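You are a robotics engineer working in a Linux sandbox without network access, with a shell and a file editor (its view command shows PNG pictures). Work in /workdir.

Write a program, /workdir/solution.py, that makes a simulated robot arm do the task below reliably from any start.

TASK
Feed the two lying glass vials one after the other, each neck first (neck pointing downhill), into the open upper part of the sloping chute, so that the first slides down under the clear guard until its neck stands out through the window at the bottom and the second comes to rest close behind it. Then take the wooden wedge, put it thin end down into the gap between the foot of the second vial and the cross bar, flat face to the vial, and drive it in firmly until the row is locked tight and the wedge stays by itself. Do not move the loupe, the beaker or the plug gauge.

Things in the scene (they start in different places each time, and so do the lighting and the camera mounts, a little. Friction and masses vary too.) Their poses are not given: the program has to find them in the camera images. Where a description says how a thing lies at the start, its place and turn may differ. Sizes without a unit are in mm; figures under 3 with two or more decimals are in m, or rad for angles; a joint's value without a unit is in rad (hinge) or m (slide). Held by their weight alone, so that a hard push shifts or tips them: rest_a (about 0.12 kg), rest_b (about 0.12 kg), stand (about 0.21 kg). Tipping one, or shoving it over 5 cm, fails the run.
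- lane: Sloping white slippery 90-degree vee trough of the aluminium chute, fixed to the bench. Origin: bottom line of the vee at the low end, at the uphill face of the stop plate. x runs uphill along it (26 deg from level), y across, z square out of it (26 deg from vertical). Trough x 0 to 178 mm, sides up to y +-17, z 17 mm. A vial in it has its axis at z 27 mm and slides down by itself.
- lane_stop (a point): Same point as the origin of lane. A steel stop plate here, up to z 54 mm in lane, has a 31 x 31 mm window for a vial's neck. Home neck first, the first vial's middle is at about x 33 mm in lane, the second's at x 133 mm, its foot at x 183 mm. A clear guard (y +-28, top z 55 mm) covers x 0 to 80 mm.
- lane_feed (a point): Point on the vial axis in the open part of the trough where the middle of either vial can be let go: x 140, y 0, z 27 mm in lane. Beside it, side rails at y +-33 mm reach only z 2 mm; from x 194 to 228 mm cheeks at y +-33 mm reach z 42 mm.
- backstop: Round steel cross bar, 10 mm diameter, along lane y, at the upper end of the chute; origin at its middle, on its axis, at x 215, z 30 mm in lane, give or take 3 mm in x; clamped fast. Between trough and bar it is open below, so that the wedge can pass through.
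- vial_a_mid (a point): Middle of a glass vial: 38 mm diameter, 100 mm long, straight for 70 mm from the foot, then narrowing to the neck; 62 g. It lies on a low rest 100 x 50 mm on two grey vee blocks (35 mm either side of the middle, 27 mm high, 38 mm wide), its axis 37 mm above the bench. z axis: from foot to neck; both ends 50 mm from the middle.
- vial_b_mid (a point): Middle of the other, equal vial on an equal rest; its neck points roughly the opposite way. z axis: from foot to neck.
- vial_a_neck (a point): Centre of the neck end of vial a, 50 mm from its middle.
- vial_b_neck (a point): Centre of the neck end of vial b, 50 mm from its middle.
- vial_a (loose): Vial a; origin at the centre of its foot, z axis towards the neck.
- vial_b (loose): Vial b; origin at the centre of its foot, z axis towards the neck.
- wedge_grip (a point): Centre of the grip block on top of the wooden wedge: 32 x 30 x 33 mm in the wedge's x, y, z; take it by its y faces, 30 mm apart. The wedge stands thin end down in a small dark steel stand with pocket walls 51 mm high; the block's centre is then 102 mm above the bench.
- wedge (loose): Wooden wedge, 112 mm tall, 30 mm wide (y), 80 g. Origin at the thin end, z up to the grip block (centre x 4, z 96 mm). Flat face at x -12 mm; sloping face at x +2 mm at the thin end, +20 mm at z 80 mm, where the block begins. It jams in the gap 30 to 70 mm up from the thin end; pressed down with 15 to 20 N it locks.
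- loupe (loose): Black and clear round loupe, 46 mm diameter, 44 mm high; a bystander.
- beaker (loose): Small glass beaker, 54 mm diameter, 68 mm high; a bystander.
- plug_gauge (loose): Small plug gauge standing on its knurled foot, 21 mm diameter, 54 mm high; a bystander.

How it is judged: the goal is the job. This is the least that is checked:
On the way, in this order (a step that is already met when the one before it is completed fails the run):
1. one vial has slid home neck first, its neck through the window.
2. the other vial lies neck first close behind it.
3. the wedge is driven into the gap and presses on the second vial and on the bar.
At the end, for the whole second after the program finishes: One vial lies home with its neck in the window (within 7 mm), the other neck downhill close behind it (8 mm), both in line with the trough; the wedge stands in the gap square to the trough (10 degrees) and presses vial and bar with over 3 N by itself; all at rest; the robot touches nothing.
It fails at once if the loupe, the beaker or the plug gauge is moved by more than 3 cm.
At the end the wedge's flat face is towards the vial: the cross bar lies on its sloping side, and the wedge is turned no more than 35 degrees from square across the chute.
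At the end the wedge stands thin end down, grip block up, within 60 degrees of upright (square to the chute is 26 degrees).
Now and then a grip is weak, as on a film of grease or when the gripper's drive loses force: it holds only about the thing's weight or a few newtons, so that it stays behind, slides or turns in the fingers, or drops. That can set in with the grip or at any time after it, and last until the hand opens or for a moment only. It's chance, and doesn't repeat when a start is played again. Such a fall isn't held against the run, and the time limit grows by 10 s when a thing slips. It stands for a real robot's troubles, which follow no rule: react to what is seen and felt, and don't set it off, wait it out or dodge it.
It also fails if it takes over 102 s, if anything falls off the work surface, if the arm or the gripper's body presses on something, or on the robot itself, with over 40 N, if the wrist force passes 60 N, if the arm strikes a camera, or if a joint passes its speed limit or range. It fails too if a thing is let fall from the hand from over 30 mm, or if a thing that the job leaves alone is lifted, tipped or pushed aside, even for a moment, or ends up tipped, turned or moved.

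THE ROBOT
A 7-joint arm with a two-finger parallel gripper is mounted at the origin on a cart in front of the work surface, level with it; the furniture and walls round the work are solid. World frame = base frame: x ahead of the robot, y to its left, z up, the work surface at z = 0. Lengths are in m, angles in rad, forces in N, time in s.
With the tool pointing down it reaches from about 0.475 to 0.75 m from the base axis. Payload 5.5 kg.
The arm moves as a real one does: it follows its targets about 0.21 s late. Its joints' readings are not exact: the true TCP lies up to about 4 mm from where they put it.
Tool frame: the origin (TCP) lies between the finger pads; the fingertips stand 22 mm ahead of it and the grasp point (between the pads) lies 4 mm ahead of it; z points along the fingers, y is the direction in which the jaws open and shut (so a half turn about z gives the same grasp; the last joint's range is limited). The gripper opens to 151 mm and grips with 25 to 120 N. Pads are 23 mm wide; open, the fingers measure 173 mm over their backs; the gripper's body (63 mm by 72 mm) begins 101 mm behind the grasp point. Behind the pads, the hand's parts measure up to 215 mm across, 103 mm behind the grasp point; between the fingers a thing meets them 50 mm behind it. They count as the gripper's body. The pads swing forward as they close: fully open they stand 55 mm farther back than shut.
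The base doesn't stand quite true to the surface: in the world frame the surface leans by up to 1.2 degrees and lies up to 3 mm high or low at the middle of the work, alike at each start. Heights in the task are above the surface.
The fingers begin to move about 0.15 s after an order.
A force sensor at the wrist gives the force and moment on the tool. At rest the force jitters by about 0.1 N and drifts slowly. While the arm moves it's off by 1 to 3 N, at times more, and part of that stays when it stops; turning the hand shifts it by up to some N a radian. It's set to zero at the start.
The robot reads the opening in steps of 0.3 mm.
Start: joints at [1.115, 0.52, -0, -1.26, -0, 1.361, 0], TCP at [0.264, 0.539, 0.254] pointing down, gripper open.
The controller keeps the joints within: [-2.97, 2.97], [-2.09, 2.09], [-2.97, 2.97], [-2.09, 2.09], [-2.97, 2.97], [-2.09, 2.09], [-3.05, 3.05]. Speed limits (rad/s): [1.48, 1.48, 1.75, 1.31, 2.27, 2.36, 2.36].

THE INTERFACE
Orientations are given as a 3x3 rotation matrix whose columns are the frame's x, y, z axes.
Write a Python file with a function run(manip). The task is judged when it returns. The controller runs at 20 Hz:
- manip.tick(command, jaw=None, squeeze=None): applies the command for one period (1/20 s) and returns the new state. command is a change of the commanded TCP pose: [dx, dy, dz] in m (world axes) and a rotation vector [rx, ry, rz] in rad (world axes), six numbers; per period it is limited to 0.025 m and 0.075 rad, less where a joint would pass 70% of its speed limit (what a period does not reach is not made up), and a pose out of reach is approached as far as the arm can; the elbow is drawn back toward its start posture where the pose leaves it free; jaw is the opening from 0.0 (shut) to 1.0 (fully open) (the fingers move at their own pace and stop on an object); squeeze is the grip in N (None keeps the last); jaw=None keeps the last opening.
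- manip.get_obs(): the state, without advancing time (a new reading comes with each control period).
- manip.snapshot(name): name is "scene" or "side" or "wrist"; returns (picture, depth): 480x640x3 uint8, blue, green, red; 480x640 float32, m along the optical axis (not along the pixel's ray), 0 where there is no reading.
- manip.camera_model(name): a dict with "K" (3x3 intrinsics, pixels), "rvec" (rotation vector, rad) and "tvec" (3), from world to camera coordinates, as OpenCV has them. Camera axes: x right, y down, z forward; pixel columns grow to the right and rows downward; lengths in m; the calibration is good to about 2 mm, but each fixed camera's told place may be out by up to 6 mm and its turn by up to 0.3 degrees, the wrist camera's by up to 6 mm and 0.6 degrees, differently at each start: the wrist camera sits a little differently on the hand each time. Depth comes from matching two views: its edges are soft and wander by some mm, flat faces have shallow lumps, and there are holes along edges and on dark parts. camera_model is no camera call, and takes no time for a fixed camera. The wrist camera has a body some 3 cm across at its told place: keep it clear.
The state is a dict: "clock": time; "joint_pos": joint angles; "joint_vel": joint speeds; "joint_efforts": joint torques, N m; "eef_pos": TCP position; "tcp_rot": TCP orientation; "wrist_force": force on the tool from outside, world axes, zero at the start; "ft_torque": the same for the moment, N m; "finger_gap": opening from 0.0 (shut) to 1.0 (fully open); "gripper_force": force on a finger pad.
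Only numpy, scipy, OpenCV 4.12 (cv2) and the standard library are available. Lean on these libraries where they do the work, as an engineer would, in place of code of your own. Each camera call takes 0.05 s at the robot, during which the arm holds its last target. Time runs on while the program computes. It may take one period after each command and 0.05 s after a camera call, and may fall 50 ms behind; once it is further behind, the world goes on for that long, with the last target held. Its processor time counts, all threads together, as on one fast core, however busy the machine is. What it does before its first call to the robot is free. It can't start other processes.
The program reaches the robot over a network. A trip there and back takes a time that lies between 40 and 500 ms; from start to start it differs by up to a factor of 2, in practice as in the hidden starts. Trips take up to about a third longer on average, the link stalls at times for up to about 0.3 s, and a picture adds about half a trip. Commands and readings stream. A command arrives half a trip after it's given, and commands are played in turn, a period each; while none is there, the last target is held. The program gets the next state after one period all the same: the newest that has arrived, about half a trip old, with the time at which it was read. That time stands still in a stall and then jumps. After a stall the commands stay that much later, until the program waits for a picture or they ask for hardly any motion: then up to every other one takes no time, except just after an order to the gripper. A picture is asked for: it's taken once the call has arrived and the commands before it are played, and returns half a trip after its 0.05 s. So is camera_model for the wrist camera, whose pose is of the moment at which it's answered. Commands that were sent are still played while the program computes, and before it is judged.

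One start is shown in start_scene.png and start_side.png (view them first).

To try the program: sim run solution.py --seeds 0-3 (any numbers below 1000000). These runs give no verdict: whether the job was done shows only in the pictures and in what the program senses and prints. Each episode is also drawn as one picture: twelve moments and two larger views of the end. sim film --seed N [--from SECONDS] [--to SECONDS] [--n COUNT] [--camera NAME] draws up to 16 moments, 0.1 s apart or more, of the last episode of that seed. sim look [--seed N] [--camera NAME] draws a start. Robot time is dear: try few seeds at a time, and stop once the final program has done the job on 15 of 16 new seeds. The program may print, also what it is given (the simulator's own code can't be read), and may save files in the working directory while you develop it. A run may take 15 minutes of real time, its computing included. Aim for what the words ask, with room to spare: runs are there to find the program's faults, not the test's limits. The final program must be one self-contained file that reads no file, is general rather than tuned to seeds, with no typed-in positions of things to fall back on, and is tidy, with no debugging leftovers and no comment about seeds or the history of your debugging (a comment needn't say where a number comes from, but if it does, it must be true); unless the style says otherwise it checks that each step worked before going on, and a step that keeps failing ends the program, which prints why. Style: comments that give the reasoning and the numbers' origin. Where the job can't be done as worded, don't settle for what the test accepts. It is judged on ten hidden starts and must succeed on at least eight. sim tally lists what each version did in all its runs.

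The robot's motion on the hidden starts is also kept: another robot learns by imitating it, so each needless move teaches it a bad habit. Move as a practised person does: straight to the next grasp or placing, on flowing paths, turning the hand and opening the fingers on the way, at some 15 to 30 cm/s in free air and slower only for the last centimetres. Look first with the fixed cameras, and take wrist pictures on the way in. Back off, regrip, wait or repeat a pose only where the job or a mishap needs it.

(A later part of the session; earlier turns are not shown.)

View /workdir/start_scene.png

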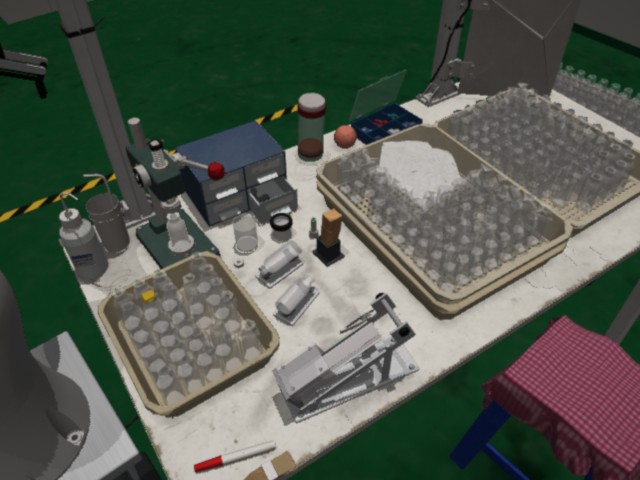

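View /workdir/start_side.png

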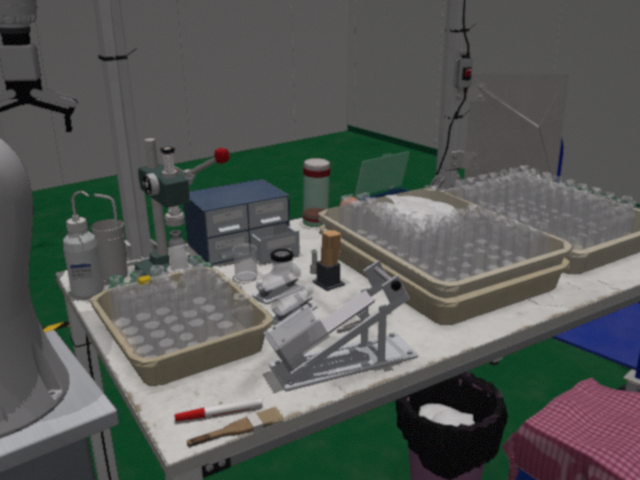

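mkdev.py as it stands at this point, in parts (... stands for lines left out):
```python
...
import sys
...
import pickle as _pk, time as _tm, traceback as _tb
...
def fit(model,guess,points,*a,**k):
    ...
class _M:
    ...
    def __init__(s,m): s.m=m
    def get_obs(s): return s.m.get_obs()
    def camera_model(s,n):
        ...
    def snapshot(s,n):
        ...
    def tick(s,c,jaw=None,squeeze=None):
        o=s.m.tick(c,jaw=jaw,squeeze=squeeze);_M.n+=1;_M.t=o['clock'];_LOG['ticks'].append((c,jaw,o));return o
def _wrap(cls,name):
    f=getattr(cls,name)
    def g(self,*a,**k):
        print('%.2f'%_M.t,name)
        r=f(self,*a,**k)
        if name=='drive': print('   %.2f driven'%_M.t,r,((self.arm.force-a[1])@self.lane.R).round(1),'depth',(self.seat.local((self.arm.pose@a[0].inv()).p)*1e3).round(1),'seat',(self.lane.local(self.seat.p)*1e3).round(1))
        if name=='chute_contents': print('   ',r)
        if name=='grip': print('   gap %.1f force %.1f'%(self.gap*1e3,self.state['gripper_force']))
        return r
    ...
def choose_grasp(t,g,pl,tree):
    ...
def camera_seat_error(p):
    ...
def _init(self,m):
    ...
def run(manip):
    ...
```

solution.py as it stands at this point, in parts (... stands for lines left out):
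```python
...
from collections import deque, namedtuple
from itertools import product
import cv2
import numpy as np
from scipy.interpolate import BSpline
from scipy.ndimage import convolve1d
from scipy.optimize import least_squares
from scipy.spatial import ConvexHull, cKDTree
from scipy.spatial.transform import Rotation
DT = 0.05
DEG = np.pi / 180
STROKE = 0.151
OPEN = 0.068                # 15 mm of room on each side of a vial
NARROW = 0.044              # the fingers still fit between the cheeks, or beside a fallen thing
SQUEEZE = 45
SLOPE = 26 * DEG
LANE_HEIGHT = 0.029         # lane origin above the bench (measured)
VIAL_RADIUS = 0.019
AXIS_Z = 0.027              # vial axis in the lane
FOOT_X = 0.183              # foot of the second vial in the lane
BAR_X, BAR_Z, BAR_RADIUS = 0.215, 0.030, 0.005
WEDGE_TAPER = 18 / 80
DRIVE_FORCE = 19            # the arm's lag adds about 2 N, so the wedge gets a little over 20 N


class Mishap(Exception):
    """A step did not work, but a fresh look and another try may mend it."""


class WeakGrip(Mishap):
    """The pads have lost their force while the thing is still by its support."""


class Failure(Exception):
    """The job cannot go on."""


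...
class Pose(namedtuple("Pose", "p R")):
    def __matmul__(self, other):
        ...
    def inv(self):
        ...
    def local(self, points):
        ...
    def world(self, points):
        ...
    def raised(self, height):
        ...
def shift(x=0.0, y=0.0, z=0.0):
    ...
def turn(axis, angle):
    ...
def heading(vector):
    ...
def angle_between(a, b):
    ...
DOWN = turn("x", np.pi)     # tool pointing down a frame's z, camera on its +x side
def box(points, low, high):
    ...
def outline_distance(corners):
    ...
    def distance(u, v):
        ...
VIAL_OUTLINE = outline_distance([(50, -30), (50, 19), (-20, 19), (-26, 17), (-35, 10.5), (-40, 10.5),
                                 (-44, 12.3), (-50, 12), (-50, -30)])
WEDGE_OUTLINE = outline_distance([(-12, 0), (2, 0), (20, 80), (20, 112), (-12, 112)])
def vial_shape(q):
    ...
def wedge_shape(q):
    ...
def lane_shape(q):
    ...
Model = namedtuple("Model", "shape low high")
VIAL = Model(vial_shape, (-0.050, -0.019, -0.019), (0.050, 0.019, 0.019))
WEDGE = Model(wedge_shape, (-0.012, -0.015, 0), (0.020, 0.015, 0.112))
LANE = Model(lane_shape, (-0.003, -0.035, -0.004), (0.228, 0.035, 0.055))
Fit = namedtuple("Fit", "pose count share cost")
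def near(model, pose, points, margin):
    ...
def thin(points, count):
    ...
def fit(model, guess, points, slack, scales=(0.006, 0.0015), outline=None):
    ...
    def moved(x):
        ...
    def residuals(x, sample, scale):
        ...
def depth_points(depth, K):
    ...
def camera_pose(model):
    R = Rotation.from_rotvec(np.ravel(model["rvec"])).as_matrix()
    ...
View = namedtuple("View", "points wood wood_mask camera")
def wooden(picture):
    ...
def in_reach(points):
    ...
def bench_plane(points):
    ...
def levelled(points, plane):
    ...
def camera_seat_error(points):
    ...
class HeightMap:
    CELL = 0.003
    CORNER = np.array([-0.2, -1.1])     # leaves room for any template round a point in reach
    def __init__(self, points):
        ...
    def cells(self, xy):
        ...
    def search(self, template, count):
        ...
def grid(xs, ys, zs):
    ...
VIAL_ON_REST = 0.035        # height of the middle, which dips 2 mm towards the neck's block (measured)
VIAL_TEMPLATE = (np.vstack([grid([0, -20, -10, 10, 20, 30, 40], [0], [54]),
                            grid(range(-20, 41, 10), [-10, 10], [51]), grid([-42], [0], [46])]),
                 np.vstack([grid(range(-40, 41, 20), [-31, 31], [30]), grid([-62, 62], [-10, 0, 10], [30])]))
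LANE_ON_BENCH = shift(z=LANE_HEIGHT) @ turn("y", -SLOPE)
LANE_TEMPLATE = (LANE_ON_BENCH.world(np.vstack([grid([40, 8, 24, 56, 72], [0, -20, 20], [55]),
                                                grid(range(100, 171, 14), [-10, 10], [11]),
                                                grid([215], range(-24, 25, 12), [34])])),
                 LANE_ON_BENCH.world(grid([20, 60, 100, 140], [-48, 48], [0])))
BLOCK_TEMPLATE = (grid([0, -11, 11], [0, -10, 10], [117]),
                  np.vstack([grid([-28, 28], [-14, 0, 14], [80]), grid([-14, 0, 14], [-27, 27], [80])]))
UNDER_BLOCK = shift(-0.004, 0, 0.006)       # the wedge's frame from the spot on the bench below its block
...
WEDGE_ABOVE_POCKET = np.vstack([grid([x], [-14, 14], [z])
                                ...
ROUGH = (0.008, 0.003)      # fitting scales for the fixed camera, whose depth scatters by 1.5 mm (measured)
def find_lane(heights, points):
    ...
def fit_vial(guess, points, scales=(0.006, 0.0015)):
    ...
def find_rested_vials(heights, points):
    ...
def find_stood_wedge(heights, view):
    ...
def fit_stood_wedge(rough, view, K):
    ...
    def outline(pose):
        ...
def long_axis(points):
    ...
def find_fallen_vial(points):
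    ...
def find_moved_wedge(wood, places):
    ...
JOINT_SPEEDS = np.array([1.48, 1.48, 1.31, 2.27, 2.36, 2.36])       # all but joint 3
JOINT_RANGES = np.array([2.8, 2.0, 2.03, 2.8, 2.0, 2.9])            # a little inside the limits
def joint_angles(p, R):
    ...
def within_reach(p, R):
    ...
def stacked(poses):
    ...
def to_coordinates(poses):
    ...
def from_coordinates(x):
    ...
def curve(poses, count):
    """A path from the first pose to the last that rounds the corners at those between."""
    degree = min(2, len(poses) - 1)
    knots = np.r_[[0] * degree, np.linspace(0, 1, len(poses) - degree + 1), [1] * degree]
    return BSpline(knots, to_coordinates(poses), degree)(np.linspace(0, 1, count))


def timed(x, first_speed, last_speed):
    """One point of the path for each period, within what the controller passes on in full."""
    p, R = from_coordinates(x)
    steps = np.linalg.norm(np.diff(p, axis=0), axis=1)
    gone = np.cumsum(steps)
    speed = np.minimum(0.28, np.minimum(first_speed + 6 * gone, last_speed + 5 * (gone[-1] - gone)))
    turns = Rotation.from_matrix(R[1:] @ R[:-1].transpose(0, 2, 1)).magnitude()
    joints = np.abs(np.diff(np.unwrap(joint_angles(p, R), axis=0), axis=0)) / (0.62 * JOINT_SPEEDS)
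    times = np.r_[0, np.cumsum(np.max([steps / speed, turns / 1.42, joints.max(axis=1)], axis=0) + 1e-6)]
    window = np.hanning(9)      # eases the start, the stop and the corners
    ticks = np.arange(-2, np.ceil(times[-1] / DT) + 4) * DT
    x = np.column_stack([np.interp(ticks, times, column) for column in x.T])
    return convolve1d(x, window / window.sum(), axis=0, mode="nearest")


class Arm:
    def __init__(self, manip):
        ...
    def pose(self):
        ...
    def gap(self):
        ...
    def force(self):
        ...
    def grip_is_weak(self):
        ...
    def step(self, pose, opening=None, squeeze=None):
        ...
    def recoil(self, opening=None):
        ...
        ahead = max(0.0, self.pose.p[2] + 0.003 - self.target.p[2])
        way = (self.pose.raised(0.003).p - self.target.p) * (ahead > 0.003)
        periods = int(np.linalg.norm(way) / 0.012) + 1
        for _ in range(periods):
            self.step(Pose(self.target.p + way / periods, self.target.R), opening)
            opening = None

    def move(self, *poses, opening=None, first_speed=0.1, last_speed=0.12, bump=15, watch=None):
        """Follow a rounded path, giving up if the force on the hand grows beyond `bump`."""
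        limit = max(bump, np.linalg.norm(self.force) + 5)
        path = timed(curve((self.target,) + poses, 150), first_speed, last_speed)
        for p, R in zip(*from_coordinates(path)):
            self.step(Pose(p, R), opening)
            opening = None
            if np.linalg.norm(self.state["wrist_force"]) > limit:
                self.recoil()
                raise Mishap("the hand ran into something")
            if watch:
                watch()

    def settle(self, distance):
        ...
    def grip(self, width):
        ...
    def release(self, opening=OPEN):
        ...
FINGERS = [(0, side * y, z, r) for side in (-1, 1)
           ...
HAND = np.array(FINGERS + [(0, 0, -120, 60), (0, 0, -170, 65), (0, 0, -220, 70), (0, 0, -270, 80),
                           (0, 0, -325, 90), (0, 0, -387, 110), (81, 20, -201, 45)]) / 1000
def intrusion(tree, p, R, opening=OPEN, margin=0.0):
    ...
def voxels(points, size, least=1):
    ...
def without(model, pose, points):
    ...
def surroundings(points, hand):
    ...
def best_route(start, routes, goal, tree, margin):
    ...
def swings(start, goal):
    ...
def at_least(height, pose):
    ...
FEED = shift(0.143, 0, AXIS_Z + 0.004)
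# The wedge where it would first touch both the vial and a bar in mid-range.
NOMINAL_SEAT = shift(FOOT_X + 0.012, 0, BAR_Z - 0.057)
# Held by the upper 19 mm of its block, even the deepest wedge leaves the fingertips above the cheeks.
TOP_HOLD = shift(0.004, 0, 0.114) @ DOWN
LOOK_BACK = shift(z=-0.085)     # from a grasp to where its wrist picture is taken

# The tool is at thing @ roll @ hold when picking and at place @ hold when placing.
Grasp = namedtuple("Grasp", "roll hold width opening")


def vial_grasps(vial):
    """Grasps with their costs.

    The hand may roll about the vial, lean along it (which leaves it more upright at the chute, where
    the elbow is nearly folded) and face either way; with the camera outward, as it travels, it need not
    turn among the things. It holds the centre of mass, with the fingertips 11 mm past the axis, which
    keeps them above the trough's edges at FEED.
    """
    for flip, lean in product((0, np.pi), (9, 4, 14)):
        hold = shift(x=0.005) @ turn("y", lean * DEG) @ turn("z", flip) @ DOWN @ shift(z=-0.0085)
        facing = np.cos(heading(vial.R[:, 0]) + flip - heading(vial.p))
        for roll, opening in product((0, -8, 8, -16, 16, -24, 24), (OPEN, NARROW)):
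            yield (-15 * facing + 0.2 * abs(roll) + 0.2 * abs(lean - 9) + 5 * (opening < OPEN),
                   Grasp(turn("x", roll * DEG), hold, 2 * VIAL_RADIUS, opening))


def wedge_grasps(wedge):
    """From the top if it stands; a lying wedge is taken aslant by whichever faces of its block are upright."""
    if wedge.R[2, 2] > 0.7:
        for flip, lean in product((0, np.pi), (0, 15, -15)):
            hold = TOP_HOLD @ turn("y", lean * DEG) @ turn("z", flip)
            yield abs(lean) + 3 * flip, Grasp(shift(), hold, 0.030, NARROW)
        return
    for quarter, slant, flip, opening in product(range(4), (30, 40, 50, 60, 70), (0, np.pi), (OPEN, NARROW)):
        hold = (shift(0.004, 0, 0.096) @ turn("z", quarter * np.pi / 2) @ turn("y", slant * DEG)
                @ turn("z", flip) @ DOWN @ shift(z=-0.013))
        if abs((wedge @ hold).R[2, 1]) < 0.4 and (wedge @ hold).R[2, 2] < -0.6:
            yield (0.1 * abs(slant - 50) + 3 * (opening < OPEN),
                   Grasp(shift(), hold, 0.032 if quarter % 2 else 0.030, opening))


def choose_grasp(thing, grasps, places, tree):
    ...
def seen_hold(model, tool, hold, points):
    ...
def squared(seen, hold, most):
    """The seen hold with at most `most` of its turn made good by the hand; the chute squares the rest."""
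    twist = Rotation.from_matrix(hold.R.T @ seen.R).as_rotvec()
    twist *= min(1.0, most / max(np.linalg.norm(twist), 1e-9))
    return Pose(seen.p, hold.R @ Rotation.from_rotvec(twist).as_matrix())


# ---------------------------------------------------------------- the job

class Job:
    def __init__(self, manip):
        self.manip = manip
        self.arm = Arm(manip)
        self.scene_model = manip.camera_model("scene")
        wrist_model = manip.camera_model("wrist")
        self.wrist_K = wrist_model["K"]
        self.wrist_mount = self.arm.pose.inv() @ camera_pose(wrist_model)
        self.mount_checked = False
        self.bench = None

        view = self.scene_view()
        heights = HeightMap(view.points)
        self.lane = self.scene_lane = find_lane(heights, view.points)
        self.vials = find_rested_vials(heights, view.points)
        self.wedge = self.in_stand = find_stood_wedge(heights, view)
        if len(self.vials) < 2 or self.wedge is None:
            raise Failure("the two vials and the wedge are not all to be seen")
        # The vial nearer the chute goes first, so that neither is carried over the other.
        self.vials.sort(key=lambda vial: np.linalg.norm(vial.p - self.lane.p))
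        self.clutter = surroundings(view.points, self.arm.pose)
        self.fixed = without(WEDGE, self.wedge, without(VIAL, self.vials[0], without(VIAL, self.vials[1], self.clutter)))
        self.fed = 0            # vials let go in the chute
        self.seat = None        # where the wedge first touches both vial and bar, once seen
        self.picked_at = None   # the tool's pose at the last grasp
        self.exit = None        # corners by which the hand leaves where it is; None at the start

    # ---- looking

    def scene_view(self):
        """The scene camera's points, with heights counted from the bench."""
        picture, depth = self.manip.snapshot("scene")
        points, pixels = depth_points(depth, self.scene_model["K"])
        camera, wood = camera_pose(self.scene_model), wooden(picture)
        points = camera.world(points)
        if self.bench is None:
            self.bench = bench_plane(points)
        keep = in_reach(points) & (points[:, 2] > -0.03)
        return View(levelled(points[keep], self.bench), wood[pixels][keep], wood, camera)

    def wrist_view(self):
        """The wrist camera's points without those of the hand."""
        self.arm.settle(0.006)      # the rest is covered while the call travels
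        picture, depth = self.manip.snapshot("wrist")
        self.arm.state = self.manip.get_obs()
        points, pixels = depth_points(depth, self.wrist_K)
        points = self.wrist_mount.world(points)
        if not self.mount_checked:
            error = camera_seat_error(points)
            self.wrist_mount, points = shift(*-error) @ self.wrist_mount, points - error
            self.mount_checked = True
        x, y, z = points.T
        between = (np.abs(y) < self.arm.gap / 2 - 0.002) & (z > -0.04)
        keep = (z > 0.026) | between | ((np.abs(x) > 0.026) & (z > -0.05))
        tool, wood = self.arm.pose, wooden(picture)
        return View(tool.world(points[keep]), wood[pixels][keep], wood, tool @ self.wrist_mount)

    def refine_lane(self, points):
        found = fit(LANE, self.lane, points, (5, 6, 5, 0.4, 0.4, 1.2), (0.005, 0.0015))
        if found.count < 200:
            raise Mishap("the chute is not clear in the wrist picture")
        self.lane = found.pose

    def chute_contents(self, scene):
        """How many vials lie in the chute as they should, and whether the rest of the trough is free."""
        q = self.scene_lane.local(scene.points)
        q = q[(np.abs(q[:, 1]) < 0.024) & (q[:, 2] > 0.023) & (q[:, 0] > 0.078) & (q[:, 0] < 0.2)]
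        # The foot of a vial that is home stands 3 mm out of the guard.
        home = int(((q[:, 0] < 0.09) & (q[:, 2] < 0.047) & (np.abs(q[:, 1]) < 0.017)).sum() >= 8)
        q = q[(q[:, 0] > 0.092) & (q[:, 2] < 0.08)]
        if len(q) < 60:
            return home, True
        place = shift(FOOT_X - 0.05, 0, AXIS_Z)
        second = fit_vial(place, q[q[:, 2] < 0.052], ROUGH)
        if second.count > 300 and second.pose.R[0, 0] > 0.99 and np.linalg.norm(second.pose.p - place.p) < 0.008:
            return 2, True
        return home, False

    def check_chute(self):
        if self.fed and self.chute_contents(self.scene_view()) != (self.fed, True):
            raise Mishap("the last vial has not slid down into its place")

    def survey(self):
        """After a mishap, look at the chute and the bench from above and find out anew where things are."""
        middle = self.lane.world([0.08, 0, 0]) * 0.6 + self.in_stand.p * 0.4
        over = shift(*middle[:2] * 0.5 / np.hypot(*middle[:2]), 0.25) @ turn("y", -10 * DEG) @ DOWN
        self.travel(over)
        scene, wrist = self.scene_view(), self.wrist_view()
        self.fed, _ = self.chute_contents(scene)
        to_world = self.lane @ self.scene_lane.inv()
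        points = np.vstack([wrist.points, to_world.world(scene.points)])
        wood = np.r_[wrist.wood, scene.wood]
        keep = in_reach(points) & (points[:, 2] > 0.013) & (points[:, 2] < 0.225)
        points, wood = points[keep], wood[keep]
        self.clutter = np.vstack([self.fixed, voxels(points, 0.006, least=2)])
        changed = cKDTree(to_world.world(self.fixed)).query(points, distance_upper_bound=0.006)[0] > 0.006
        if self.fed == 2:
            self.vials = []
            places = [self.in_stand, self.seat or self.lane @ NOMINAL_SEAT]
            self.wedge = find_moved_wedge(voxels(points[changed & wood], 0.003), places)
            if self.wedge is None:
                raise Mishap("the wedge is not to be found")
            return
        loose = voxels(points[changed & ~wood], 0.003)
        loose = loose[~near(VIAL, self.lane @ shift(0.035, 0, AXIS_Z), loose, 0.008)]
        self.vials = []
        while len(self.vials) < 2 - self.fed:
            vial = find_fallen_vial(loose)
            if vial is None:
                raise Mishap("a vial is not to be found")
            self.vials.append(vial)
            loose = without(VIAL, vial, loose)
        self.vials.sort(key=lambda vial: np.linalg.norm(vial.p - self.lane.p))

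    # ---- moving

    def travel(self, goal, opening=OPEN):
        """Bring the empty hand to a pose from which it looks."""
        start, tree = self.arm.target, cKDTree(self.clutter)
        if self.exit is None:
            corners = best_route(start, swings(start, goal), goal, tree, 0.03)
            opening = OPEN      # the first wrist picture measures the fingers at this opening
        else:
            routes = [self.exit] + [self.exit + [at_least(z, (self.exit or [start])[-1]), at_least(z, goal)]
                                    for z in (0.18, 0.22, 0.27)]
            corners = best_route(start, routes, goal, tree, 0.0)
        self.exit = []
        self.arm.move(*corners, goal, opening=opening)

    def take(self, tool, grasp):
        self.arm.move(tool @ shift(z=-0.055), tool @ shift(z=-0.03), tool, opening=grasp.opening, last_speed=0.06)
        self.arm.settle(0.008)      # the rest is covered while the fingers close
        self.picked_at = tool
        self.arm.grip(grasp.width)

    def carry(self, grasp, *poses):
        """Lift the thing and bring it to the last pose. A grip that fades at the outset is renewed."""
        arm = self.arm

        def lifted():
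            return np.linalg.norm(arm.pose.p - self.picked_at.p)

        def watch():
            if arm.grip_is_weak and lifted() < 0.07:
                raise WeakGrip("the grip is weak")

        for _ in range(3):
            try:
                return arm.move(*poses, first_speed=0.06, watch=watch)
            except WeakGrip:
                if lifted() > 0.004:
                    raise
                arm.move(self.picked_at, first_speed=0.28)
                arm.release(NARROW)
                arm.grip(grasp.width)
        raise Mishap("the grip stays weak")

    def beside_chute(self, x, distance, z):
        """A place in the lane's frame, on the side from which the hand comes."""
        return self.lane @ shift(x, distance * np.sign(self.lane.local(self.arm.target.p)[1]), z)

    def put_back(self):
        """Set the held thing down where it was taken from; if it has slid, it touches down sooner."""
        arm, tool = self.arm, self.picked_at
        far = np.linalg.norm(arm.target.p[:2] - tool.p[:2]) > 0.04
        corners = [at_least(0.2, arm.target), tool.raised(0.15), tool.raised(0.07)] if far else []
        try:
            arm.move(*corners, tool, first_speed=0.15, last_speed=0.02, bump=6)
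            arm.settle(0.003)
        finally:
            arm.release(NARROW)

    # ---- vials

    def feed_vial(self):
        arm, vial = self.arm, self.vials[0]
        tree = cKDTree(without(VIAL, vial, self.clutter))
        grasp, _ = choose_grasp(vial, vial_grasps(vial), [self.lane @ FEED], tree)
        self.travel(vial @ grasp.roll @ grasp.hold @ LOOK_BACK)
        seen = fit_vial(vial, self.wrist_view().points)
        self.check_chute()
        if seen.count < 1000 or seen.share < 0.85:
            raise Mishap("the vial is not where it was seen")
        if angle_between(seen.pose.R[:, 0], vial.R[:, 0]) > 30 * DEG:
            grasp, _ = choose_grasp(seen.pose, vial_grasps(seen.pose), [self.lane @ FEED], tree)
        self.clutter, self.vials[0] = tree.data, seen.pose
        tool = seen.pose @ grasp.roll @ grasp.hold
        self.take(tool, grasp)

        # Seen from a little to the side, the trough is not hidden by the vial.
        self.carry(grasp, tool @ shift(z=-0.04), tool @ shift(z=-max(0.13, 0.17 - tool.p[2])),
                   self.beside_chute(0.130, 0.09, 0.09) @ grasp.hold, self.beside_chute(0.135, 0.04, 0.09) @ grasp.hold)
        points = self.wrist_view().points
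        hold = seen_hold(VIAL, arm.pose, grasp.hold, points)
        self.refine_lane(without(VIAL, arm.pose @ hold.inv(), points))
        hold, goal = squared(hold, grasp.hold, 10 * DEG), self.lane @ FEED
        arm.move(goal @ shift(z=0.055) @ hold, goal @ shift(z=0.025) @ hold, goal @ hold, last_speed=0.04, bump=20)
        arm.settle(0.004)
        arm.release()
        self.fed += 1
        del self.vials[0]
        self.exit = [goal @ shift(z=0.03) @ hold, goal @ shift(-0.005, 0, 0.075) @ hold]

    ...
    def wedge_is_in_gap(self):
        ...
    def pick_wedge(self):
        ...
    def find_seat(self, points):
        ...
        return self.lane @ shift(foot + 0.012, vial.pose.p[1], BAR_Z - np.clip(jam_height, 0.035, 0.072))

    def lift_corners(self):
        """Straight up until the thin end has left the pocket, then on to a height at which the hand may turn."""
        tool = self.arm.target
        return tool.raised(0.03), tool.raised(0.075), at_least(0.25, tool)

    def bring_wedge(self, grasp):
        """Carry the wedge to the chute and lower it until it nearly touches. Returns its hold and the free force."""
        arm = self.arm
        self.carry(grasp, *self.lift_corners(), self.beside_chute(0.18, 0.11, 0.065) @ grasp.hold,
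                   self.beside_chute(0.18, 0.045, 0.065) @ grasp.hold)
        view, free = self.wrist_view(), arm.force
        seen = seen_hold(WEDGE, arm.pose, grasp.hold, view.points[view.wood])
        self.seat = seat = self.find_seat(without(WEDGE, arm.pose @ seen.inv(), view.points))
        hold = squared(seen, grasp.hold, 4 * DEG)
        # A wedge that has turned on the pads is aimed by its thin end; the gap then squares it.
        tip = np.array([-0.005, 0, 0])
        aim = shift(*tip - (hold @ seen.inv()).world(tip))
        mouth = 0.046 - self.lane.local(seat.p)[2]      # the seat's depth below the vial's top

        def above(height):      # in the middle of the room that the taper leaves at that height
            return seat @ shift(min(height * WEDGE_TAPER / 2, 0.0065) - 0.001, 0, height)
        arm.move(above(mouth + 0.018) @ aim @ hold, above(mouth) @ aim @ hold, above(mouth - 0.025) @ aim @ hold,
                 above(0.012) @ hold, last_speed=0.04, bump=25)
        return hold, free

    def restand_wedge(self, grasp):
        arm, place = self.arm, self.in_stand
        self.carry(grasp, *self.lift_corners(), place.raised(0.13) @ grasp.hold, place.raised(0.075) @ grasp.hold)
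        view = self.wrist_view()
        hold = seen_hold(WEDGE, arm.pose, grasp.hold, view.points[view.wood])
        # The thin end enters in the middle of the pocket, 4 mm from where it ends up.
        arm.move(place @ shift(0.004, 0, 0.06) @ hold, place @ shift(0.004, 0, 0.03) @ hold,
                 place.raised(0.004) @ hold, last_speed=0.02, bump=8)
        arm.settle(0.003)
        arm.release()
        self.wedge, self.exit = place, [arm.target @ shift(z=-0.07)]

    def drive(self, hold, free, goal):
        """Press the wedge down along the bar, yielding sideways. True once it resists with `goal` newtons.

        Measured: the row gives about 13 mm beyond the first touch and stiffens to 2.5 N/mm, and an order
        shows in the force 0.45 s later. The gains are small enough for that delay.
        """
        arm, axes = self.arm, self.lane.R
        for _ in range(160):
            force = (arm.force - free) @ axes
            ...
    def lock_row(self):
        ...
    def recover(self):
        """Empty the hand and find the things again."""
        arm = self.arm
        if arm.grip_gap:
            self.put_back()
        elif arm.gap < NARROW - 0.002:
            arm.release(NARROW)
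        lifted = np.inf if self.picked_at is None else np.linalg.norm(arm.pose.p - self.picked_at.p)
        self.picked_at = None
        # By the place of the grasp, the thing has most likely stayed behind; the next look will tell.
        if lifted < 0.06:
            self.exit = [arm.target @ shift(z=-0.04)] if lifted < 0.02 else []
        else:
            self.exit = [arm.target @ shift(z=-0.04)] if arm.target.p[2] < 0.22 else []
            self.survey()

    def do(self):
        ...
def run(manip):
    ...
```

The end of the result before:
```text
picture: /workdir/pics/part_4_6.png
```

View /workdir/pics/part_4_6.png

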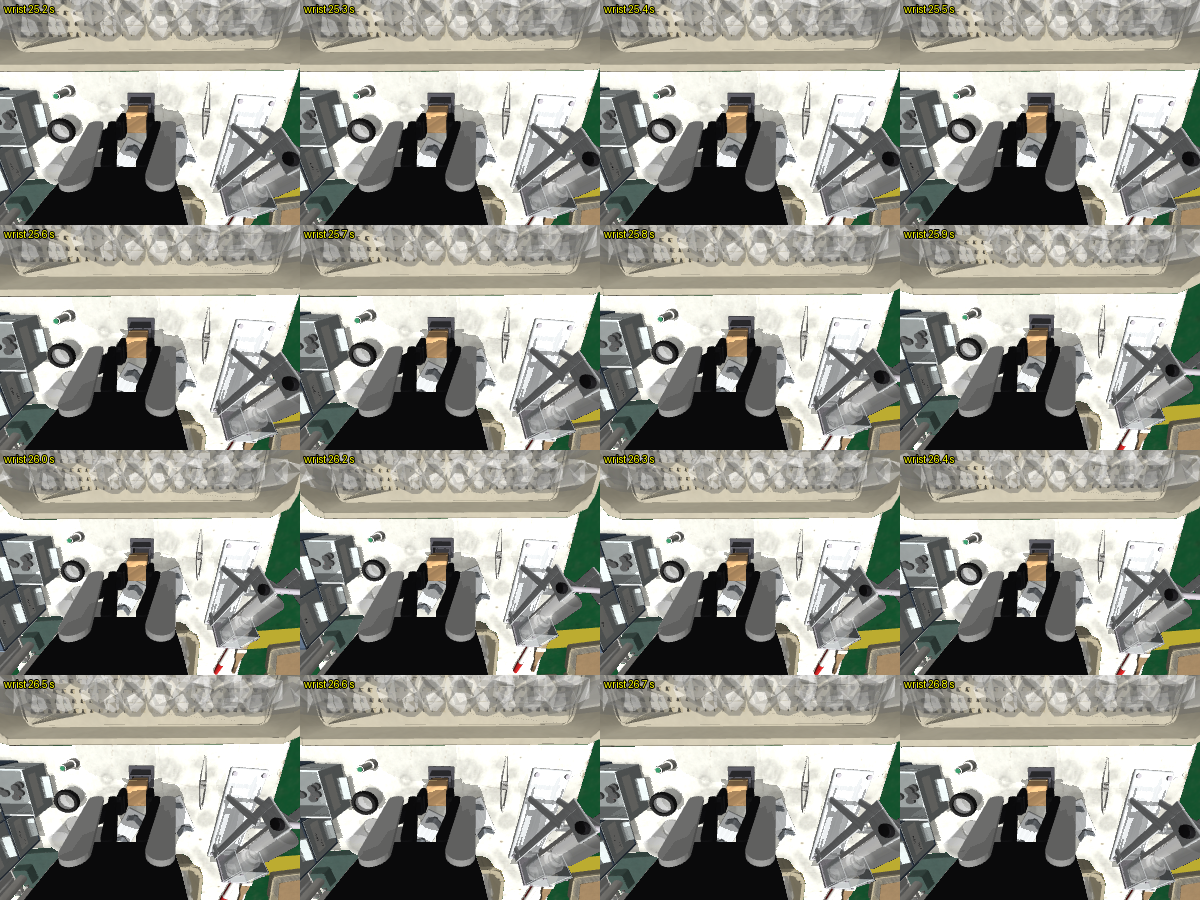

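```bash
cd /workdir; python3 - <<'E'
s=open('solution.py').read()
def rep(a,b):
    global s
    assert s.count(a)==1,(s.count(a),a)
    s=s.replace(a,b)
rep('"""The pads have lost their force while the thing is still by its support."""','"""The pads have lost their force."""')
rep("def timed(x, first_speed, last_speed):","def timed(x, first_speed, top_speed, last_speed):")
rep("speed = np.minimum(0.28, np","speed = np.minimum(top_speed, np")
rep("def move(self, *poses, opening=None, first_speed=0.1, last_speed=0.12, bump=15, watch=None):","def move(self, *poses, opening=None, first_speed=0.1, top_speed=0.28, last_speed=0.12, bump=15, watch=None):")
rep("150), first_speed, last_speed)","150), first_speed, top_speed, last_speed)")
rep('''# The tool is at thing @ roll @ hold when picking and at place @ hold when placing.
Grasp = namedtuple("Grasp", "roll hold width opening")''','''# The tool is at thing @ roll @ hold when picking and at place @ hold when placing. slide is how far the
# thing can sink between the pads before it drops out.
Grasp = namedtuple("Grasp", "roll hold width slide opening")''')
rep("2 * VIAL_RADIUS, opening)","2 * VIAL_RADIUS, 0.011, opening)")
rep("hold, 0.030, NARROW)","hold, 0.030, 0.019, NARROW)")
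rep("0.032 if quarter % 2 else 0.030, opening)","0.032 if quarter % 2 else 0.030, 0.019, opening)")
rep("        self.picked_at = None   # the tool's pose at the last grasp\n","        self.grasp = None       # the last grasp\n        self.picked_at = None   # and the tool's pose at it\n        self.surveyed = False\n")
rep("        self.fed, _ = self.chute_contents(scene)\n","        self.fed, _ = self.chute_contents(scene)\n        self.surveyed = True\n")
a=s.index("    def take(self");b=s.index("    def beside_chute")
s=s[:a]+'''    def take(self, tool, grasp):
        arm = self.arm
        if self.surveyed:       # beside a fallen thing a finger may meet something, and the arm is stiff
            arm.move(tool @ shift(z=-0.055), tool @ shift(z=-0.03), opening=grasp.opening)
            arm.move(tool, top_speed=0.025, bump=6)
        else:
            arm.move(tool @ shift(z=-0.055), tool @ shift(z=-0.03), tool, opening=grasp.opening, last_speed=0.06)
        arm.settle(0.008)       # the rest is covered while the fingers close
        self.grasp, self.picked_at, self.surveyed = grasp, tool, False
        arm.grip(grasp.width)

    def carry(self, *poses):
        """Lift the thing and bring it to the last pose. A grip that fades at the outset is renewed.

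        Farther on, going back is no safer than going on, and the next picture shows any slip.
        """
        arm = self.arm

        def lift():
            return np.linalg.norm(arm.target.p - self.picked_at.p)

        def watch():
            if arm.grip_is_weak and lift() < 0.04:      # the wedge is still in its pocket
                raise WeakGrip("the grip is weak")

        for _ in range(3):
            try:
                return arm.move(*poses, first_speed=0.06, watch=watch)
            except WeakGrip:
                if lift() > 0.012:
                    raise
                print("the grip is weak; gripping again")
                arm.release(NARROW)
                arm.move(self.picked_at)
                arm.settle(0.004)
                arm.grip(self.grasp.width)
        raise Mishap("the grip stays weak")

'''+s[b:]
a=s.index("    def put_back(self");b=s.index("    # ---- vials")
s=s[:a]+'''    def put_back(self):
        """Let the held thing go where it was taken from, just so high that it clears however it has slid."""
        arm, tool = self.arm, self.picked_at
        low = tool.raised(self.grasp.slide)
        try:
            if np.linalg.norm(arm.target.p - tool.p) > 0.06:
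                arm.move(at_least(0.22, arm.target), tool.raised(0.15), tool.raised(0.07))
                arm.move(low, top_speed=0.02, bump=5)
            elif arm.target.p[2] > low.p[2]:
                arm.move(low, first_speed=0.2, bump=5)
            arm.settle(0.005)
        finally:
            arm.release(NARROW)

    def mind_grip(self):
        if self.arm.grip_is_weak:
            raise WeakGrip("the grip is weak")

'''+s[b:]
rep("self.carry(grasp, tool @","self.carry(tool @")
s=s.replace("self.carry(grasp, *self","self.carry(*self")
rep('''        arm.move(goal @ shift(z=0.055) @ hold, goal @ shift(z=0.025) @ hold, goal @ hold, last_speed=0.04, bump=20)
''','''        over = goal @ shift(z=0.055) @ hold
        try:
            arm.move(over, goal @ shift(z=0.025) @ hold, goal @ hold, last_speed=0.04, bump=20, watch=self.mind_grip)
        except WeakGrip:        # it may be sinking between the pads: stop short by as much as it can sink
            print("the grip is weak; letting the vial go early")
            aside = abs(goal.local((arm.target @ hold.inv()).p)[1]) > 0.004
            arm.move(*[over] * aside, goal @ shift(z=grasp.slide - 0.002) @ hold, first_speed=0.2, bump=20)
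''')
a=s.index("    def bring_wedge(self");b=s.index("    def restand_wedge")
s=s[:a]+'''    def bring_wedge(self, grasp):
        """Carry the wedge to the chute and lower it until it nearly touches. Returns its hold and the free force."""
        arm, look = self.arm, self.beside_chute(0.18, 0.045, 0.065) @ grasp.hold
        self.carry(*self.lift_corners(), self.beside_chute(0.18, 0.11, 0.065) @ grasp.hold, look)
        try:
            return self.lower_wedge(grasp, wary=not arm.grip_is_weak)
        except WeakGrip:
            print("the grip is weak; looking again how the wedge hangs")
            arm.move(Pose(arm.target.p + self.lane.R[:, 2] * (self.lane.local(look.p) - self.lane.local(arm.target.p))[2],
                          arm.target.R), first_speed=0.2)
            return self.lower_wedge(grasp, wary=False)

    def lower_wedge(self, grasp, wary):
        arm = self.arm
        view, free = self.wrist_view(), arm.force
        seen = seen_hold(WEDGE, arm.pose, grasp.hold, view.points[view.wood])
        self.seat = seat = self.find_seat(without(WEDGE, arm.pose @ seen.inv(), view.points))
        hold = squared(seen, grasp.hold, 4 * DEG)
        # A wedge that has turned on the pads is aimed by its thin end; the gap then squares it.
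        tip = np.array([-0.005, 0, 0])
        aim = shift(*tip - (hold @ seen.inv()).world(tip))
        mouth = 0.046 - self.lane.local(seat.p)[2]      # the seat's depth below the vial's top

        def above(height):      # in the middle of the room that the taper leaves at that height
            return seat @ shift(min(height * WEDGE_TAPER / 2, 0.0065) - 0.001, 0, height)

        def watch():            # with its thin end in the gap it can no longer swing away
            if wary and seat.local((arm.pose @ hold.inv()).p)[2] > mouth - 0.008:
                self.mind_grip()

        sound = wary and np.linalg.norm(aim.p) < 0.004
        arm.move(above(mouth + 0.018) @ aim @ hold, above(mouth) @ aim @ hold, above(mouth - 0.025) @ aim @ hold,
                 above(0.012) @ hold, top_speed=0.28 if sound else 0.05, last_speed=0.04, bump=20, watch=watch)
        return hold, free

'''+s[b:]
rep('''        arm.move(place @ shift(0.004, 0, 0.06) @ hold, place @ shift(0.004, 0, 0.03) @ hold,
                 place.raised(0.004) @ hold, last_speed=0.02, bump=8)''','''        arm.move(place @ shift(0.004, 0, 0.06) @ hold, place @ shift(0.004, 0, 0.03) @ hold,
                 place.raised(0.008) @ hold, top_speed=0.025, bump=6)''')
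rep("self.exit = [arm.target @ shift(z=-0.04)] if lifted < 0.02 else []","self.exit = [arm.target @ shift(z=-0.04)] if lifted < 0.03 else []")
open('solution.py','w').write(s)
s=open('mkdev.py').read()
s=s.replace("_LOG['ticks'].append((c,jaw,o));return o","""_LOG['ticks'].append((c,jaw,o))
        j=_LOG.get('job');w=bool(j.arm.grip_gap) and o['gripper_force']<15
        if w!=_LOG.get('w',False): print('   %.2f WEAK'%_M.t,w,round(o['gripper_force'],1),(o['eef_pos']*1e3).round())
        _LOG['w']=w
        if np.linalg.norm(o['wrist_force'])>27: print('   %.2f FORCE'%_M.t,o['wrist_force'].round(),(o['eef_pos']*1e3).round(1))
        return o""")
s=s.replace("if _M.n:","if _M.n and (_LOG.get('v') or model is not VIAL and len(a)<3 and model is not LANE):")
s=s.replace("        print('%.2f'%_M.t,name)\n","        print('%.2f'%_M.t,name)\n        if name=='survey': _LOG['v']=1\n")
open('mkdev.py','w').write(s)
E
python3 mkdev.py; time sim run dev.py --seeds 11-18 | grep -v 'drawn\|grasp roll\|release\|chute_contents\|seat err'
```

```text
seed 11: ran (33.62 s, 0.88 s of it while the program computed)
  peaks (forces smoothed over 0.04 s; joint_speed as a share of its limit): {'wrist_N': 24.39, 'joint_speed': 0.62}
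  printed:
    tag -0.50289
    0.00 feed_vial
    6.44 grip
       gap 35.6 force 45.2
    10.72 feed_vial
        (1, True)
    14.22 grip
       gap 35.6 force 44.6
    20.03 pick_wedge
        (2, True)
    24.93 grip
       gap 27.8 force 44.9
    25.38 bring_wedge
       28.04 fit wedge 1742 1.0 [ 539.  -245.6  169.2] d [ 2.5 -0.3  0.7] [-0.4 -0.8 -0. ] yaw -16 c 28
    29.38 drive
       30.79 driven True [-3.6  0.7 19.9] depth [-2.4  0.2 -6.7] seat [195.1  -1.9 -20. ]
       32.04 fit wedge 1203 0.99 [ 575.5 -305.8   90.8] d [ 2.7 -0.8  2.3] [-0.8 -2.3  0.5] yaw -16 c 32
    done: the row is locked
seed 12: ran (33.59 s, 1.15 s of it while the program computed)
  peaks (forces smoothed over 0.04 s; joint_speed as a share of its limit): {'wrist_N': 27.81, 'joint_speed': 0.62}
  printed:
    tag -0.51696
    0.00 feed_vial
    5.75 grip
       gap 35.3 force 44.9
    11.68 feed_vial
        (1, True)
    16.60 grip
       gap 35.6 force 45.2
    20.93 pick_wedge
        (2, True)
    24.32 grip
       gap 27.8 force 44.9
    24.77 bring_wedge
       27.36 fit wedge 1785 1.0 [ 549.  -239.7  167.6] d [ 0.5 -0.3 -0.8] [-0.3 -0.2  0.1] yaw -14 c 27
    28.77 drive
       30.62 driven True [-1.3  0.8 20.7] depth [ -3.5   0.2 -14.5] seat [193.9  -0.7 -18.3]
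       30.77 FORCE [-15.   3.  24.] [ 542.3 -285.5  187.5]
       30.86 FORCE [-14.   4.  23.] [ 542.4 -285.5  186.8]
       31.92 fit wedge 1106 1.0 [ 587.2 -296.4   83.5] d [-0.4 -0.8  2.5] [ 0.1  0.1 -0.9] yaw -15 c 35
    done: the row is locked
seed 13: ran (33.92 s, 1.12 s of it while the program computed)
  peaks (forces smoothed over 0.04 s; joint_speed as a share of its limit): {'wrist_N': 24.6, 'joint_speed': 0.61}
  printed:
    tag -0.52180
    0.00 feed_vial
    6.16 grip
       gap 35.6 force 45.2
    10.50 feed_vial
        (1, True)
    14.04 grip
       gap 35.3 force 44.7
    19.77 pick_wedge
        (2, True)
    25.00 grip
       gap 27.8 force 45.0
    25.55 bring_wedge
       28.11 fit wedge 1802 1.0 [ 606.8 -253.7  166.4] d [0.7 0.  0.2] [ 0. -0.  0.] yaw -13 c 27
    29.56 drive
       31.07 driven True [-3.6  0.6 19.9] depth [-3.   0.1 -8.4] seat [198.4  -0.6 -16. ]
       32.31 fit wedge 1152 1.0 [ 649.5 -310.1   92.9] d [2.7 0.2 2.2] [-0.5 -1.9  0.8] yaw -12 c 34
    done: the row is locked
seed 14: ran (29.16 s, 2.9 s of it while the program computed)
  peaks (forces smoothed over 0.04 s; joint_speed as a share of its limit): {'wrist_N': 8.33, 'joint_speed': 0.58}
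  printed:
    tag -0.51796
    0.00 feed_vial
    5.97 grip
       gap 35.3 force 44.6
    12.00 feed_vial
        (0, True)
    15.4 s: the last vial has not slid down into its place
    15.10 survey
        (0, True)
       17.32 fit vial_ 789 0.87 [548.7  17.9  33.7] d [-5.6  7.6 -0.9] [-0.   0.5  0.4] yaw 4 c 69
       17.32 fit vial_ 682 0.78 [557.   17.6  35.3] d [-2.8 -6.7 -0.1] [ 0.   4.6 -2.9] yaw -179 c 102
       17.32 fit vial_ 798 0.87 [548.3  17.8  33.6] d [ 1.1  7.5 -0.5] [-0.   4.   1.3] yaw 4 c 71
       17.32 fit vial_ 694 0.77 [555.2  17.5  35.4] d [-8.2 -6.9  0.2] [ 0.   1.6 -2.2] yaw -179 c 102
       17.32 fit vial_ 356 0.55 [469.2 185.4   2. ] d [-1.1  3.1 -3. ] [-0.   5.1  1.2] yaw 81 c 145
       17.32 fit vial_ 328 0.5 [468.2 188.1   2.3] d [-1.3 -4.6 -2.7] [ 0.   5.2 -0.8] yaw -102 c 151
       17.32 fit vial_ 354 0.53 [467.9 211.3   1.9] d [ 2.5  2.5 -3.5] [-0.   2.9  0.1] yaw 89 c 150
       17.32 fit vial_ 338 0.49 [470.1 212.1   1.7] d [-3.5 -0.3 -3.7] [ 0.   6.7 -1. ] yaw -92 c 152
    17.6 s: a vial is not to be found
    17.32 survey
        (0, True)
       18.25 fit vial_ 760 0.87 [549.   18.   33.2] d [-6.2  7.2 -1.8] [-0.  -0.9 -0.6] yaw 5 c 66
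       18.25 fit vial_ 680 0.85 [564.9  19.   34.8] d [-9.8 -6.8 -1.4] [ 0.   1.7 -1. ] yaw -176 c 87
       18.25 fit vial_ 769 0.86 [549.3  18.   33.2] d [ 1.2  7.6 -0.6] [-0.   2.9  0.2] yaw 4 c 66
       18.25 fit vial_ 656 0.76 [558.6  18.5  34.3] d [-10.5  -7.4  -0.8] [-0.  -0.9 -0.8] yaw -177 c 96
       18.25 fit vial_ 345 0.5 [471.6 221.1   1.7] d [ 8.9 -0.8 -2.9] [-0.   6.7  4. ] yaw -87 c 152
       18.25 fit vial_ 343 0.5 [471.3 218.    2. ] d [-12.1   1.1  -2.7] [-0.   3.7  4.1] yaw 93 c 149
       18.25 fit vial_ 342 0.54 [462.1 198.2   1.7] d [ 3.8  2.2 -6.1] [ 0.  -0.3  1.4] yaw 77 c 152
       18.25 fit vial_ 327 0.52 [463.4 197.6   1.8] d [-3.6 -0.8 -6. ] [-0.  10.6  0.6] yaw -104 c 155
    18.8 s: a vial is not to be found
    18.25 survey
        (1, True)
       19.60 fit vial_ 769 0.86 [548.9  18.4  33.3] d [-0.4  7.3 -1.6] [ 0.   3.7 -0.3] yaw 4 c 76
       19.60 fit vial_ 677 0.76 [557.   17.8  34.8] d [-7.7 -6.  -1.2] [ 0.   0.7 -4.4] yaw 180 c 106
       19.60 fit vial_ 767 0.86 [549.4  18.4  33.4] d [-4.8  7.7 -1.6] [ 0.   0.3 -0.1] yaw 4 c 74
       19.60 fit vial_ 656 0.76 [559.4  18.9  34.6] d [-5.3 -7.5 -1.2] [ 0.   2.5 -1.7] yaw -178 c 100
    19.60 feed_vial
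       21.85 fit vial_ 3335 1.0 [550.   19.1  32.1] d [ 1.   0.6 -1.3] [-0.  -0.3 -0.5] yaw 3 c 29
       21.85 fit vial_ 2311 0.7 [551.6  19.4  32.5] d [-2.6 -0.8 -1.1] [ 0.   9.1 -0.6] yaw -177 c 117
        (0, True)
    22.1 s: the last vial has not slid down into its place
    21.85 survey
        (0, True)
       24.08 fit vial_ 772 0.87 [548.7  17.7  33.3] d [-6.5  8.1 -1. ] [-0.   0.9  0.4] yaw 4 c 72
       24.08 fit vial_ 697 0.78 [556.5  16.8  35.2] d [-1.4 -6.7  0. ] [ 0.   3.8 -4.2] yaw 179 c 102
       24.08 fit vial_ 784 0.86 [548.6  17.6  33.4] d [-0.8  8.1 -0.1] [-0.   4.6  1.3] yaw 4 c 73
       24.08 fit vial_ 694 0.76 [556.3  16.7  35.5] d [-7.  -6.8  0.6] [ 0.   1.  -3.6] yaw 179 c 103
       24.08 fit vial_ 352 0.52 [469.9 215.    1.6] d [-4.5 -0.4 -3.8] [-0.   2.4  0.1] yaw 91 c 149
       24.08 fit vial_ 351 0.51 [471.4 218.7   1.5] d [ 0.8  2.  -3.7] [ 0.   8.  -2.6] yaw -92 c 152
       24.08 fit vial_ 349 0.53 [467.7 194.4   2. ] d [-2.8  4.2 -3.5] [ 0.   4.9 -1. ] yaw 82 c 148
       24.08 fit vial_ 336 0.52 [468.4 198.9   1.9] d [-1.8 -4.1 -3.6] [ 0.   5.7 -0.3] yaw -97 c 149
    24.3 s: a vial is not to be found
    24.08 survey
        (0, True)
       24.90 fit vial_ 779 0.86 [548.5  17.8  33.3] d [-6.8  8.1 -1.1] [-0.  -0.6 -1.4] yaw 4 c 74
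       24.90 fit vial_ 680 0.81 [560.8  18.5  34.6] d [-5.6 -7.5 -0.6] [ 0.   2.5 -2.7] yaw -177 c 99
       24.90 fit vial_ 783 0.84 [548.6  17.8  33.2] d [-1.5  8.   0.1] [ 0.   3.7 -0.2] yaw 4 c 71
       24.90 fit vial_ 699 0.77 [556.9  17.5  34.8] d [-6.8 -7.   0.5] [ 0.   0.3 -4. ] yaw -180 c 104
       24.90 fit vial_ 335 0.5 [463.8 191.4   2. ] d [ 0.5  0.7 -4.3] [-0.   3.6  2.1] yaw 77 c 150
       24.90 fit vial_ 338 0.52 [463.3 191.8   1.6] d [-0.7 -1.3 -4.7] [-0.   6.4  2.5] yaw -103 c 149
       24.90 fit vial_ 330 0.52 [465.1 198.2   1.5] d [-0.1  5.7 -4.2] [ 0.   3.4 -2.8] yaw 79 c 148
       24.90 fit vial_ 319 0.5 [467.4 200.9   1.9] d [-2.9 -3.8 -3.7] [ 0.   6.7 -3.2] yaw -102 c 151
    25.4 s: a vial is not to be found
    24.90 survey
        (0, True)
       26.01 fit vial_ 747 0.84 [548.   17.9  33. ] d [ 0.2  6.8 -1.8] [ 0.   3.8 -0.8] yaw 4 c 75
       26.01 fit vial_ 661 0.76 [557.   17.9  34.8] d [-9.3 -5.9 -1.3] [ 0.   0.8 -3.1] yaw -178 c 106
       26.01 fit vial_ 744 0.85 [548.8  18.   33.1] d [-8.2  8.2 -1.9] [-0.  -2.3 -1.8] yaw 4 c 74
       26.01 fit vial_ 678 0.86 [565.8  19.2  34.7] d [-8.9 -7.6 -1. ] [ 0.   3.6 -2.2] yaw -176 c 91
       26.01 fit vial_ 328 0.54 [467.  201.6   1.6] d [ 0.4  4.2 -4.1] [ 0.   2.8 -2.7] yaw 79 c 148
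       26.01 fit vial_ 328 0.55 [468.  200.6   1.8] d [ 0.5 -3.1 -3.9] [ 0.   7.5 -0.5] yaw -99 c 151
       26.01 fit vial_ 324 0.53 [465.8 195.    1.9] d [ 2.4 -0.8 -4.7] [ 0.   2.  -0.3] yaw 78 c 150
       26.01 fit vial_ 302 0.5 [464.2 196.8   2.4] d [-3.8 -1.2 -4.1] [ 0.   7.2 -1.3] yaw -103 c 154
    26.5 s: a vial is not to be found
    26.01 survey
        (0, True)
       27.07 fit vial_ 760 0.83 [548.6  18.1  33.1] d [ 3.   6.8 -2. ] [ 0.   6.9 -1.2] yaw 4 c 81
       27.07 fit vial_ 667 0.72 [553.1  17.9  34.8] d [-7.7 -6.2 -1.2] [ 0.   0.4 -3.8] yaw -179 c 113
       27.07 fit vial_ 754 0.84 [549.   18.1  33. ] d [-2.   7.7 -1.7] [-0.   2.1  0. ] yaw 4 c 78
       27.07 fit vial_ 665 0.8 [562.5  19.   34.7] d [-11.6  -7.7  -1.6] [-0.  -0.3 -1.3] yaw -177 c 97
       27.07 fit vial_ 261 0.4 [458.7 202.9   7.2] d [-0.1  2.  -1.5] [-0.   0.7  0.6] yaw 79 c 166
       27.07 fit vial_ 268 0.41 [457.6 204.1  10. ] d [-0.3 -3.3  1.5] [ 0.   5.  -1.7] yaw -103 c 167
       27.07 fit vial_ 312 0.48 [468.9 217.6   2.2] d [ 4.4  1.3 -3.5] [-0.   8.1  0. ] yaw -88 c 157
       27.07 fit vial_ 311 0.49 [467.5 215.2   2.1] d [-6.7  0.2 -3.7] [ 0.   1.9 -0.4] yaw 91 c 155
    27.6 s: a vial is not to be found
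    stopped: too many tries have failed
seed 15: ran (33.68 s, 1.07 s of it while the program computed)
  peaks (forces smoothed over 0.04 s; joint_speed as a share of its limit): {'wrist_N': 22.9, 'joint_speed': 0.62}
  printed:
    tag -0.51859
    0.00 feed_vial
    6.08 grip
       gap 35.6 force 45.2
    10.85 feed_vial
        (1, True)
    14.33 grip
       gap 35.3 force 46.6
    20.01 pick_wedge
        (2, True)
    24.76 grip
       gap 27.8 force 44.7
    25.22 bring_wedge
       27.92 fit wedge 1834 1.0 [ 552.8 -250.5  166.3] d [ 3.8 -0.3  0.1] [-0.3 -0.4 -0. ] yaw -16 c 30
    29.27 drive
       30.94 driven True [-1.4  0.8 20.2] depth [ -2.5   0.1 -11.4] seat [192.7  -0.  -27.4]
       32.08 fit wedge 1273 1.0 [ 590.2 -309.8   78.3] d [ 2.2 -2.5  2.6] [-0.6 -2.  -1.8] yaw -18 c 33
    done: the row is locked
seed 16: ran (35.04 s, 1.18 s of it while the program computed)
  peaks (forces smoothed over 0.04 s; joint_speed as a share of its limit): {'wrist_N': 28.74, 'joint_speed': 0.62}
  printed:
    tag -0.51467
    0.00 feed_vial
    6.48 grip
       gap 35.3 force 44.8
    12.72 feed_vial
        (1, True)
    17.58 grip
       gap 35.6 force 44.9
    22.08 pick_wedge
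        (2, True)
    25.74 grip
       gap 27.8 force 45.0
    26.25 bring_wedge
       28.89 fit wedge 1800 1.0 [ 529.7 -243.7  165.1] d [ 0.8 -0.1  0.1] [-0.1 -0.2 -0. ] yaw -11 c 27
    30.34 drive
       31.98 driven True [-0.8  0.6 19.4] depth [ -2.4  -0.1 -10.6] seat [ 1.98e+02 -1.00e-01 -2.89e+01]
       32.13 FORCE [-16.   3.  23.] [ 531.3 -291.5  179.8]
       32.19 FORCE [-16.   3.  24.] [ 531.5 -291.6  179.2]
       32.24 FORCE [-16.   3.  23.] [ 531.6 -291.6  178.8]
       32.29 FORCE [-17.   3.  24.] [ 531.6 -291.6  178.5]
       33.34 fit wedge 1119 1.0 [ 577.8 -299.9   76.4] d [1.2 1.1 2.3] [-0.1 -0.7 -0.1] yaw -12 c 32
    done: the row is locked
seed 17: ran (33.75 s, 1.07 s of it while the program computed)
  peaks (forces smoothed over 0.04 s; joint_speed as a share of its limit): {'wrist_N': 33.72, 'joint_speed': 0.62}
  printed:
    tag -0.51483
    0.00 feed_vial
    5.91 grip
       gap 35.3 force 44.7
    12.12 feed_vial
        (1, True)
    16.57 grip
       gap 35.6 force 44.9
    20.93 pick_wedge
        (2, True)
    24.34 grip
       gap 27.8 force 45.0
    24.78 bring_wedge
       27.39 fit wedge 1783 1.0 [ 561.6 -275.8  165.3] d [0.2 0.  0.3] [ 0.  -0.1  0. ] yaw -11 c 27
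    28.68 drive
       30.43 driven True [-0.2  1.4 19.1] depth [ -2.2   0.1 -10.5] seat [ 2.003e+02 -1.000e-01 -1.740e+01]
       30.55 FORCE [-15.   3.  23.] [ 560.8 -323.2  190.2]
       30.59 FORCE [-16.   3.  26.] [ 560.9 -323.2  189.6]
       30.64 FORCE [-17.   3.  27.] [ 561.1 -323.2  189. ]
       30.70 FORCE [-19.   3.  28.] [ 561.3 -323.3  188.3]
       30.74 FORCE [-18.   3.  27.] [ 561.4 -323.3  187.8]
       30.80 FORCE [-17.   3.  27.] [ 561.5 -323.3  187.3]
       30.84 FORCE [-18.   3.  28.] [ 561.6 -323.3  187.1]
       31.99 fit wedge 1133 1.0 [ 606.8 -332.5   83.5] d [-0.3 -1.3  1.4] [ 0.3  0.1 -1.3] yaw -13 c 38
    done: the row is locked
seed 18: ran (37.08 s, 1.28 s of it while the program computed)
  peaks (forces smoothed over 0.04 s; joint_speed as a share of its limit): {'wrist_N': 22.07, 'joint_speed': 0.62}
  printed:
    tag -0.50954
    0.00 feed_vial
    6.75 grip
       gap 35.3 force 44.6
       7.59 WEAK True 11.9 [ 529. -113.   43.]
    the grip is weak; gripping again
       7.64 WEAK False 10.7 [ 529. -113.   43.]
    8.54 grip
       gap 35.3 force 45.0
    14.23 feed_vial
        (1, True)
    19.35 grip
       gap 35.6 force 45.1
    23.90 pick_wedge
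        (2, True)
    27.57 grip
       gap 27.8 force 44.8
    28.06 bring_wedge
       30.73 fit wedge 1848 1.0 [ 530.1 -236.8  165. ] d [-0.7 -0.1 -0.2] [-0.1  0.4 -0. ] yaw -15 c 29
    32.22 drive
       33.81 driven True [-4.3  1.5 20.6] depth [-2.8  0.3 -8.3] seat [195.9  -0.2 -40. ]
       35.27 fit wedge 1168 1.0 [ 578.1 -299.3   67.3] d [ 0.3 -0.9  2.2] [ 0.4 -0.  -1.1] yaw -16 c 32
    done: the row is locked
8 run

real	4m18.854s
user	0m0.051s
sys	0m0.010s
```

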